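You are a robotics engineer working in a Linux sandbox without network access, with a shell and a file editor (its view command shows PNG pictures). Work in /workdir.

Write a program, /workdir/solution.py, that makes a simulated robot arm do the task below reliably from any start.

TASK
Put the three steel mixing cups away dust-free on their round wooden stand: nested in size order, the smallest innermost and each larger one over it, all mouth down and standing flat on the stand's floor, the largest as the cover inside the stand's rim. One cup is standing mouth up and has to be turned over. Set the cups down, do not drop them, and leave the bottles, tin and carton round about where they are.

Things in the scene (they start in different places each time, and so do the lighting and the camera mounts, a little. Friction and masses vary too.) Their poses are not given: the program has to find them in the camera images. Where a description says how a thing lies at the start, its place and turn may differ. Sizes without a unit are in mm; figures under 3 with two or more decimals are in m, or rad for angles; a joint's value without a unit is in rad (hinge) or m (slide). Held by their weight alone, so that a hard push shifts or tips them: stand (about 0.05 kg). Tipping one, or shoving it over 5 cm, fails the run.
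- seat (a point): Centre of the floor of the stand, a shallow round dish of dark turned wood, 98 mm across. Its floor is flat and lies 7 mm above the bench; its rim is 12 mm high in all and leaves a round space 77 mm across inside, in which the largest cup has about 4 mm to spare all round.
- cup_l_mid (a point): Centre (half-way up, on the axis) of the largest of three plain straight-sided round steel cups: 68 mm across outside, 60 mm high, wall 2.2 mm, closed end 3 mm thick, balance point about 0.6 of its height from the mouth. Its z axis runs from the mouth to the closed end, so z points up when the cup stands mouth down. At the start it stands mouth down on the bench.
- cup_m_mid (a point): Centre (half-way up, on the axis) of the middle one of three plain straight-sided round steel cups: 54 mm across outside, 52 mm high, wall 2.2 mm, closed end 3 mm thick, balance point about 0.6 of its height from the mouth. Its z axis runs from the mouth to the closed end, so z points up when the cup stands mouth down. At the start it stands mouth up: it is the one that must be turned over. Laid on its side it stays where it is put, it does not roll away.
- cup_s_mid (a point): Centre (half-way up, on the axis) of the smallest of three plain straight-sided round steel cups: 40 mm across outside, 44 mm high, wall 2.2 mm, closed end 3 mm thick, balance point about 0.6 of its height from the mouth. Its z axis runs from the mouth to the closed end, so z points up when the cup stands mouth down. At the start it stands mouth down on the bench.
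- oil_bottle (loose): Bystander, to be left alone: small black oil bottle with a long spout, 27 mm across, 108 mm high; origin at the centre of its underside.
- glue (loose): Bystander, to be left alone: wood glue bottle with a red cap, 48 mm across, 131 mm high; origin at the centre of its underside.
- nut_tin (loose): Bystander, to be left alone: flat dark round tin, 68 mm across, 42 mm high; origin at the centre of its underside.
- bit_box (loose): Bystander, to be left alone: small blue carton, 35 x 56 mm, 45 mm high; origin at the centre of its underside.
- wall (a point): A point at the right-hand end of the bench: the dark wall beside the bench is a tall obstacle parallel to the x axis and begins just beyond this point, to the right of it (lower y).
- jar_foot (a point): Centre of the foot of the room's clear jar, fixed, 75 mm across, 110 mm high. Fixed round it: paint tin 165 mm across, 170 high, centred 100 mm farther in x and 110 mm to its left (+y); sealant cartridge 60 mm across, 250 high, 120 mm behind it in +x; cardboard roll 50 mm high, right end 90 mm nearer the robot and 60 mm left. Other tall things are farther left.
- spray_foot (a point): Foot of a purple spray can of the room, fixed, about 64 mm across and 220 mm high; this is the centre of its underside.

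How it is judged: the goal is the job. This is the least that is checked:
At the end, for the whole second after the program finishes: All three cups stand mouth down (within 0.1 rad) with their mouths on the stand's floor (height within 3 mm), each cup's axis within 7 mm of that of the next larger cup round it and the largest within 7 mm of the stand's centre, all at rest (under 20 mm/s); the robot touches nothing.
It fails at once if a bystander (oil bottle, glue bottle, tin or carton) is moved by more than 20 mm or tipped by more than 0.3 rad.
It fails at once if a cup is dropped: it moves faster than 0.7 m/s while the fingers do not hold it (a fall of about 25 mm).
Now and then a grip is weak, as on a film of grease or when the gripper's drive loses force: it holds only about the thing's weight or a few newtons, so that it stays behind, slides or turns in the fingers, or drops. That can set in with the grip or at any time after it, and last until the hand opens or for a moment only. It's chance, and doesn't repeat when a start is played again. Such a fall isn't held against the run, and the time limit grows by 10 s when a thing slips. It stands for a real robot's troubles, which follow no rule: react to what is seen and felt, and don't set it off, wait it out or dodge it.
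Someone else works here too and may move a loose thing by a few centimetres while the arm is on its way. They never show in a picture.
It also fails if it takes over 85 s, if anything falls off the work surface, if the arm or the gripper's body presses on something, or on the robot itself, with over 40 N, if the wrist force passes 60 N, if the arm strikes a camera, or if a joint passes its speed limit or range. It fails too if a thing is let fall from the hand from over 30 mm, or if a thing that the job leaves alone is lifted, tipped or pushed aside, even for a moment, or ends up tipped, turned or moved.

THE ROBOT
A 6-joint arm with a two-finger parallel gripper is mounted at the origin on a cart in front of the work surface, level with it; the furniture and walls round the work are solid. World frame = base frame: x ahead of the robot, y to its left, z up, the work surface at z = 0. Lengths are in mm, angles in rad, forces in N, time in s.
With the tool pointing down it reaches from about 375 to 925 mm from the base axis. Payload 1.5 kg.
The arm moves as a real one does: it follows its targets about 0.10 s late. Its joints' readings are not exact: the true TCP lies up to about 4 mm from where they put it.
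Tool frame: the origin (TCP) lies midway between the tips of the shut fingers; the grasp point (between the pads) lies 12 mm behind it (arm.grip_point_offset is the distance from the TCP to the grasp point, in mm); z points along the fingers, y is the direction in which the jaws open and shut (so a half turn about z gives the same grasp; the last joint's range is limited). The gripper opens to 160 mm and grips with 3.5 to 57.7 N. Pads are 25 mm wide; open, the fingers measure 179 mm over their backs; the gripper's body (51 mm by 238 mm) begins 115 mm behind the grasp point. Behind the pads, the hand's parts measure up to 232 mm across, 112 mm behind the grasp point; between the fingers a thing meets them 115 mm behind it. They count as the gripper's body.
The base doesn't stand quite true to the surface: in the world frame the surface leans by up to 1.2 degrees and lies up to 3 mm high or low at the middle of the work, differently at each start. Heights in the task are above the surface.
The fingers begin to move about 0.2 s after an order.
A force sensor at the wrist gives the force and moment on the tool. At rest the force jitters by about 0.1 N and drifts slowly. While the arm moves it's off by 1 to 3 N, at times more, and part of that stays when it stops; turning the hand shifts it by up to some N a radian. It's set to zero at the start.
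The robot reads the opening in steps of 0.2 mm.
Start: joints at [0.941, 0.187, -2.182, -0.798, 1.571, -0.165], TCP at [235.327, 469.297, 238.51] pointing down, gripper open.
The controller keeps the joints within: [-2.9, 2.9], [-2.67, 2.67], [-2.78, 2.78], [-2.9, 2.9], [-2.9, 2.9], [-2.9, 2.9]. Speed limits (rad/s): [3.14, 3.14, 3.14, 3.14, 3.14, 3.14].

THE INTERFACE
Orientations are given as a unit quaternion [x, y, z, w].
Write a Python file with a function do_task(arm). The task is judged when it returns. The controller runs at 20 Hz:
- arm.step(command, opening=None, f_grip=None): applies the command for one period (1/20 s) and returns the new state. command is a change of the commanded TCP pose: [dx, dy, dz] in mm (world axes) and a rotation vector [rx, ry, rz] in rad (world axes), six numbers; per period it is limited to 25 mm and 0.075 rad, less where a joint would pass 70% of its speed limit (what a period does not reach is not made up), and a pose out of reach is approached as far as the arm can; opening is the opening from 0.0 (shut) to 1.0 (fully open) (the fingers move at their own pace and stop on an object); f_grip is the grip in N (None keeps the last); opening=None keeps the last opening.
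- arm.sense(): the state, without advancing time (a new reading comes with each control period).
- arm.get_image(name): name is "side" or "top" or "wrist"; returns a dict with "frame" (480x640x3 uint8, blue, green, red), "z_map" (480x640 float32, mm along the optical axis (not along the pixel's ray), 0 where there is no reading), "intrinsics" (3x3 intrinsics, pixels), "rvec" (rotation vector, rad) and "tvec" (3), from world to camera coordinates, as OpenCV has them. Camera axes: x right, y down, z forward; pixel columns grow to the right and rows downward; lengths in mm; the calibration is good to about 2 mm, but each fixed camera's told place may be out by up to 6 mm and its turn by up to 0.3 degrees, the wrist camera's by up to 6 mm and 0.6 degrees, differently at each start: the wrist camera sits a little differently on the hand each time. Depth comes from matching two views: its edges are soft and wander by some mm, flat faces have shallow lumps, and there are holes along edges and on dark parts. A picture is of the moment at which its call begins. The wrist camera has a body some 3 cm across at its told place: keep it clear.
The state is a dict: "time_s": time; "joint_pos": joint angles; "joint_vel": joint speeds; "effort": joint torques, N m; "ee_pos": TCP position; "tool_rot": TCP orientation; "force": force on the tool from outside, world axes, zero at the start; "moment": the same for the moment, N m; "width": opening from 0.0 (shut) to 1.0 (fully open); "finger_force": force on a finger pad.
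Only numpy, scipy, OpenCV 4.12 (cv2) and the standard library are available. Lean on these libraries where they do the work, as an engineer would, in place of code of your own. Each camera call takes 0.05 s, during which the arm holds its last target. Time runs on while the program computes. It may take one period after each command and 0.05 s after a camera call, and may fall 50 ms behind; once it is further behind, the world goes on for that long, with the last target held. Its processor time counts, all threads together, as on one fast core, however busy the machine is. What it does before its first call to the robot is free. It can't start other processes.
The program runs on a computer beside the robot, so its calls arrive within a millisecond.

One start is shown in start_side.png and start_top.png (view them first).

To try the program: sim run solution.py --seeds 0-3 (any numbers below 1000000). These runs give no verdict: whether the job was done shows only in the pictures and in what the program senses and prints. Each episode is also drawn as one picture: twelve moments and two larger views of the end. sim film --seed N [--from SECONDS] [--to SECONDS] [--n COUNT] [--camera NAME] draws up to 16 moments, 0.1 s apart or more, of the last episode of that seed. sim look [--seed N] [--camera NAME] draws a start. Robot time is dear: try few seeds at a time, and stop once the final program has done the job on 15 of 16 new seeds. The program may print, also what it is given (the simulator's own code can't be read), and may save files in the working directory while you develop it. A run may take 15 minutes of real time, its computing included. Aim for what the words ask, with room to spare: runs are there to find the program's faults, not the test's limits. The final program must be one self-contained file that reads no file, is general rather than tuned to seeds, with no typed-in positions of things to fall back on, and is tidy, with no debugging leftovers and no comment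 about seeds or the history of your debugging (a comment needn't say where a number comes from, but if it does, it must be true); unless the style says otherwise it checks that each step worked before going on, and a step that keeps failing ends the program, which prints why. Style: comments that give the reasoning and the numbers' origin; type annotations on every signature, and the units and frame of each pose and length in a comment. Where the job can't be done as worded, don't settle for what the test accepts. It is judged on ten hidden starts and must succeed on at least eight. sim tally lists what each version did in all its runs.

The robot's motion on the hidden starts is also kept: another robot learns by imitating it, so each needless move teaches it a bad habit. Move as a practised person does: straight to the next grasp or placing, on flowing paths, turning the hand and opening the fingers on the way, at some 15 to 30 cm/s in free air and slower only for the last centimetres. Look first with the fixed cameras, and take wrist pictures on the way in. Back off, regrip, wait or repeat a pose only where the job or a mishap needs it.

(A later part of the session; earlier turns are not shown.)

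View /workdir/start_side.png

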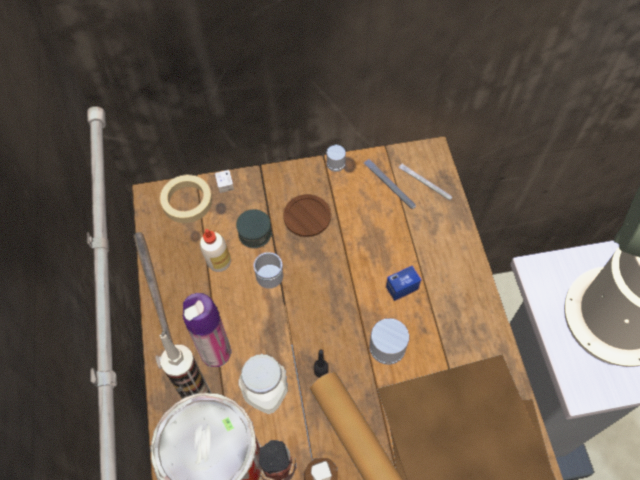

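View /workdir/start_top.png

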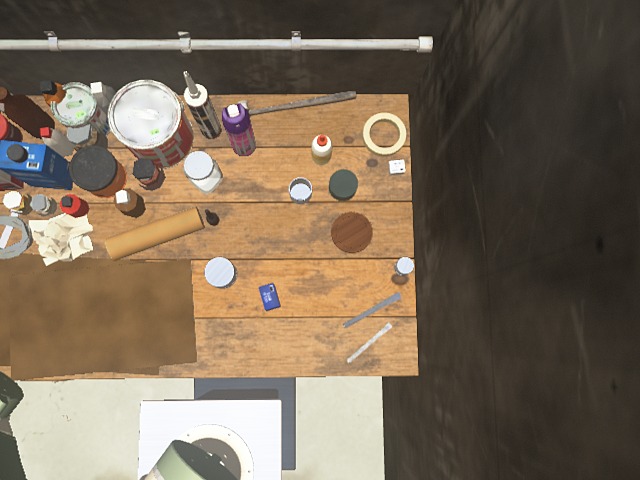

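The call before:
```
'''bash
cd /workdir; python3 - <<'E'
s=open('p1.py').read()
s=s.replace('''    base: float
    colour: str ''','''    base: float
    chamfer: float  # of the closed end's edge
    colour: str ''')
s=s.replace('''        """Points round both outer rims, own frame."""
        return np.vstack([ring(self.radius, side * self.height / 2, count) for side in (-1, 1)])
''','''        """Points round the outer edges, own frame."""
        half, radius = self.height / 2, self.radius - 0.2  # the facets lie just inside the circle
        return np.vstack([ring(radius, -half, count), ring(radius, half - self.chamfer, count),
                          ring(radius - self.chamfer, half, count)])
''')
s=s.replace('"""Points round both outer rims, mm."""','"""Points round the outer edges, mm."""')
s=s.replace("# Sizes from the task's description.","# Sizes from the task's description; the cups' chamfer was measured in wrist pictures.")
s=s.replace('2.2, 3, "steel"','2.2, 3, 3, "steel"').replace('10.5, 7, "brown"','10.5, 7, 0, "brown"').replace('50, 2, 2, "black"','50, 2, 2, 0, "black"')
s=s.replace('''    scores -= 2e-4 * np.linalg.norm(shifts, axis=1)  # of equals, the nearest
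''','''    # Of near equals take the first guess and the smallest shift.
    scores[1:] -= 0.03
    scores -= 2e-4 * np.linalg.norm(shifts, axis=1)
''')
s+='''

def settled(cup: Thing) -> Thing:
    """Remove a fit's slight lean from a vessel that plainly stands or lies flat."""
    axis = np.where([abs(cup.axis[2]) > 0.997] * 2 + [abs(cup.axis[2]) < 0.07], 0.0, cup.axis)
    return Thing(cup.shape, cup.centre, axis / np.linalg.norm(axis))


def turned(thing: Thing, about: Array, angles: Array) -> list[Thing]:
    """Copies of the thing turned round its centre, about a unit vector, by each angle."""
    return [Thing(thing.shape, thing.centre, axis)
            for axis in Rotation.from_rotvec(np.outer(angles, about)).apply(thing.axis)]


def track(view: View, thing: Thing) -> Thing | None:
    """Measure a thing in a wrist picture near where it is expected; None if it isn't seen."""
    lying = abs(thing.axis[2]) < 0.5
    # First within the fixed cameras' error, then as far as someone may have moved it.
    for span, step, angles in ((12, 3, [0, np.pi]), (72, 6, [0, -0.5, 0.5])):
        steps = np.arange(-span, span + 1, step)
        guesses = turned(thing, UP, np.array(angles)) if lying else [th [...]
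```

View /workdir/v.png

```text
[   -1.    -0.    -3.    -5.     2. -2093.]
[   -0.     0.    -0.    -2.     1. -1797.]
[ -1.  -0.   0.   1.   2. 784.]
[    1.     1.     3.     4.    -1. -2067.]
0 wall -499 0.46
   small [ 486. -235.   14.   45.    0.] [ 687. -163.   21.   30.    0.] clr [30. 33. 11. 11.] T 3.55 1.45 zmax [241.  59.] cpu 0.27 0.12
   middl [ 568. -443.   15.  -60.   30.] [ 539. -199.   21.  -60.  -60.] clr [12. 20. 20. 24.] T 2.5 2.0 zmax [ 93. 103.] cpu 0.57 0.19
   middl [ 545. -209.   17.  -60.   30.] [ 693. -154.   32. -120.  -60.] clr [18. 18. 11. 11.] T 1.45 2.55 zmax [ 21. 119.] cpu 0.19 0.0
   large [ 489. -129.   24.  -75.  -15.] [ 687. -160.   31.  -75.  -15.] clr [12. 29. 15. 15.] T 2.1 2.4 zmax [103. 190.] cpu 0.22 0.19
1 wall -502 0.71
   small [486. -27.  14.  15.   0.] [ 585. -154.   21.   15.    0.] clr [33. 35. 11. 11.] T 2.85 1.7 zmax [240. 149.] cpu 0.17 0.17
   middl [ 504. -392.   15.  -45.   30.] [442. -26.  21. -75. -60.] clr [14. 29. 22. 22.] T 2.2 2.15 zmax [ 93. 103.] cpu 0.65 0.14
   middl [445. -38.  17. -75.  30.] [ 587. -144.   32. -105.  -60.] clr [12. 44. 11. 11.] T 1.25 2.4 zmax [ 21. 128.] cpu 0.12 0.0
   large [ 444. -302.   24.  -75.    0.] [ 585. -154.   31.  -45.    0.] clr [12. 32. 16. 16.] T 2.15 2.4 zmax [123. 190.] cpu 0.16 0.12
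2 wall -493 0.8
   small [ 655. -233.   14.  -15.    0.] [438. -53.  21.  60.   0.] clr [29. 29. 11. 11.] T 3.8 1.9 zmax [241. 119.] cpu 0.17 0.15
   middl [ 584. -209.   17.   30.   45.] [ 488. -185.   19.   45.  -45.] clr [12. 34. 29. 29.] T 2.1 1.65 zmax [94. 55.] cpu 0.67 0.1
   middl [ 496. -177.   17.   45.   30.] [438. -64.  32.  90. -60.] clr [37. 39. 11. 11.] T 1.0 2.3 zmax [ 18. 119.] cpu 0.13 0.0
   large [ 417. -266.   26.   60.  -30.] [436. -59.  33.  75. -30.] clr [15. 54. 14. 14.] T 2.05 2.4 zmax [105. 192.] cpu 0.12 0.08
3 wall -498 0.6
   small [489. -42.  14. -45.   0.] [ 632. -199.   21.  -45.    0.] clr [18. 18. 11. 11.] T 2.9 2.15 zmax [240. 184.] cpu 0.23 0.16
   middl [ 511. -400.   17.  -90.   45.] [ 350. -249.   19. -120.  -45.] clr [16. 26. 29. 29.] T 2.15 1.7 zmax [94. 55.] cpu 0.78 0.16
   middl [ 345. -258.   17. -120.   30.] [ 629. -189.   32.  -75.  -60.] clr [37. 37. 11. 11.] T 1.0 2.55 zmax [ 18. 128.] cpu 0.13 0.0
   large [ 477. -214.   24.  -60.  -15.] [ 630. -197.   31.  -45.  -15.] clr [14. 38. 16. 16.] T 1.95 2.1 zmax [103. 154.] cpu 0.19 0.15
4 wall -491 0.51
   small [ 495. -414.   16.   45.  -30.] [463.   4.  23.  45. -30.] clr [28. 28.  6.  6.] T 4.15 2.3 zmax [240. 112.] cpu 0.14 0.1
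   middl [ 675. -241.   15.    0.   30.] [ 484. -301.   21.    0.  -60.] clr [16. 25. 26. 28.] T 2.65 1.95 zmax [144. 103.] cpu 0.65 0.13
   middl [ 496. -301.   17.    0.   30.] [470.  -2.  32. 105. -60.] clr [36. 44. 11. 11.] T 1.45 2.95 zmax [ 21. 128.] cpu 0.11 0.0
   large [ 522. -163.   26.   75.  -30.] [463.   4.  33.  45. -30.] clr [14. 28. 16. 16.] T 2.15 2.2 zmax [155. 167.] cpu 0.13 0.09
5 wall -498 0.95
   small [ 509. -409.   16.   45.  -30.] [ 534. -231.   23.   45.  -30.] clr [28. 28.  6.  6.] T 4.15 1.3 zmax [240.  61.] cpu 0.17 0.09
   middl [455.  -5.  17.  90. -45.] [ 454. -305.   19.   15.   45.] clr [16. 21. 23. 32.] T 2.2 2.3 zmax [ 96. 148.] cpu 0.6 0.13
   middl [ 444. -308.   17.   15.  -30.] [ 548. -222.   32.   30.   60.] clr [32. 43. 11. 11.] T 1.0 2.2 zmax [ 18. 119.] cpu 0.17 0.0
   large [490. -91.  24.  15.  15.] [ 542. -227.   31.    0.   15.] clr [12. 41. 15. 15.] T 1.9 2.05 zmax [103. 157.] cpu 0.19 0.14
6 wall -502 0.73
   small [ 533. -126.   14.   45.    0.] [ 566. -270.   21.    0.    0.] clr [25. 25. 11. 11.] T 3.25 1.25 zmax [240.  59.] cpu 0.22 0.09
   middl [ 424. -236.   17.   30.  -45.] [ 453. -207.   19.   30.   45.] clr [15. 34. 33. 33.] T 1.95 1.6 zmax [94. 55.] cpu 0.75 0.17
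   middl [ 444. -212.   17.   30.  -30.] [ 575. -265.   32.   30.   60.] clr [37. 41. 11. 11.] T 1.0 2.2 zmax [ 18. 119.] cpu 0.17 0.0
   large [567. -45.  24.  45.  15.] [ 569. -271.   31.  -15.   15.] clr [13. 13. 14. 14.] T 2.3 2.45 zmax [152. 190.] cpu 0.16 0.12
7 wall -505 0.62
   small [497. -44.  14.  30.   0.] [ 450. -294.   21.  -30.    0.] clr [36. 36. 11. 11.] T 2.95 1.75 zmax [240. 105.] cpu 0.13 0.08
   middl [ 584. -303.   17.  -75.   45.] [443. -31.  19. -75. -45.] clr [16. 32. 31. 31.] T 2.0 1.95 zmax [ 94. 117.] cpu 0.75 0.12
   middl [445. -41.  17. -75.  30.] [ 441. -289.   32.  -30.  -60.] clr [20. 44. 11. 11.] T 1.05 2.8 zmax [ 18. 101.] cpu 0.22 0.0
   large [ 529. -162.   24.  -15.    0.] [ 450. -294.   31.  -45.    0.] clr [14. 22. 16. 16.] T 2.25 2.3 zmax [102. 190.] cpu 0.17 0.19
8 wall -497 0.95
   small [483. -44.  14.   0.   0.] [ 518. -291.   21.  -15.    0.] clr [33. 33. 11. 11.] T 2.9 1.55 zmax [240.  59.] cpu 0.12 0.12
   middl [ 587. -188.   15.  -45.   30.] [ 545. -171.   21.  -90.  -60.] clr [15. 26. 16. 16.] T 1.85 2.05 zmax [ 93. 103.] cpu 0.68 0.1
   middl [ 545. -183.   17.  -90.   30.] [ 527. -286.   32. -150.  -60.] clr [ 3. 23. 11. 11.] T 1.2 2.4 zmax [ 21. 119.] cpu 0.1 0.0
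   large [ 403. -126.   24. -105.  -15.] [ 518. -288.   31.  -90.  -15.] clr [13. 16. 15. 15.] T 2.1 2.1 zmax [103. 135.] cpu 0.11 0.09
9 wall -498 0.6
   small [ 489. -149.   14.   60.    0.] [518. -51.  21.  60.   0.] clr [33. 33. 11. 11.] T 3.25 1.05 zmax [240.  59.] cpu 0.15 0.09
   middl [ 479. -238.   17.   45.  -45.] [ 503. -178.   19.   30.   45.] clr [14. 32. 32. 39.] T 2.0 1.6 zmax [94. 55.] cpu 0.84 0.17
   middl [ 494. -183.   17.   30.  -30.] [526. -44.  32.  45.  60.] clr [36. 38. 11. 11.] T 1.0 2.2 zmax [ 18. 119.] cpu 0.12 0.0
   large [ 643. -154.   24.  -15.    0.] [518. -51.  31.  45.   0.] clr [12. 23. 16. 16.] T 2.4 2.4 zmax [102. 190.] cpu 0.12 0.1
10 wall -494 0.65
   small [ 584. -274.   14.   45.    0.] [578. -56.  21.  45.   0.] clr [31. 38. 11. 11.] T 3.85 1.85 zmax [243. 145.] cpu 0.12 0.11
FAIL there is no clear way
11 wall -494 0.69
   small [666. -67.  16.  45.  30.] [ 446. -211.   23.   30.   30.] clr [14. 14.  6.  6.] T 3.45 1.6 zmax [243.  61.] cpu 0.14 0.09
   middl [ 620. -235.   15.  -45.   30.] [ 567. -193.   21.  -75.  -60.] clr [14. 28. 15. 15.] T 2.3 1.9 zmax [114.  74.] cpu 0.5 0.08
   middl [ 570. -205.   17.  -75.   30.] [ 446. -205.   32. -120.  -60.] clr [17. 23. 11. 11.] T 1.25 2.3 zmax [ 21. 119.] cpu 0.11 0.0
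   large [530. -45.  24. -45.   0.] [ 441. -214.   31.  -45.    0.] clr [14. 17. 16. 16.] T 2.55 2.4 zmax [150. 190.] cpu 0.15 0.11
12 wall -501 0.66
FAIL there is no clear way
13 wall -493 0.61
FAIL there is no clear way
14 wall -496 0.66
   small [ 556. -334.   14.  -60.    0.] [ 550. -164.   21.  -15.    0.] clr [14. 14. 11. 11.] T 3.95 1.5 zmax [240. 105.] cpu 0.13 0.1
   middl [ 374. -202.   17.    0.  -45.] [ 453. -201.   19.   30.   45.] clr [15. 34. 42. 42.] T 1.95 1.9 zmax [94. 55.] cpu 0.66 0.09
   middl [ 442. -207.   19.   30.  -45.] [ 557. -160.   30.   30.   45.] clr [36. 36. 11. 11.] T 1.2 2.2 zmax [ 19. 118.] cpu 0.12 0.0
   large [479. -40.  24.   0.   0.] [ 550. -164.   31.  -45.    0.] clr [16. 41. 17. 18.] T 1.95 2.1 zmax [101. 166.] cpu 0.15 0.12
15 wall -494 0.38
   small [ 532. -314.   14.   45.    0.] [490. -61.  21.  45.   0.] clr [23. 23. 11. 11.] T 3.85 1.8 zmax [241. 119.] cpu 0.13 0.09
   middl [ 451. -260.   17.   45.  -45.] [ 454. -301.   19.   15.   45.] clr [16. 20. 22. 28.] T 2.05 1.65 zmax [94. 55.] cpu 0.58 0.07
FAIL there is no clear way
```

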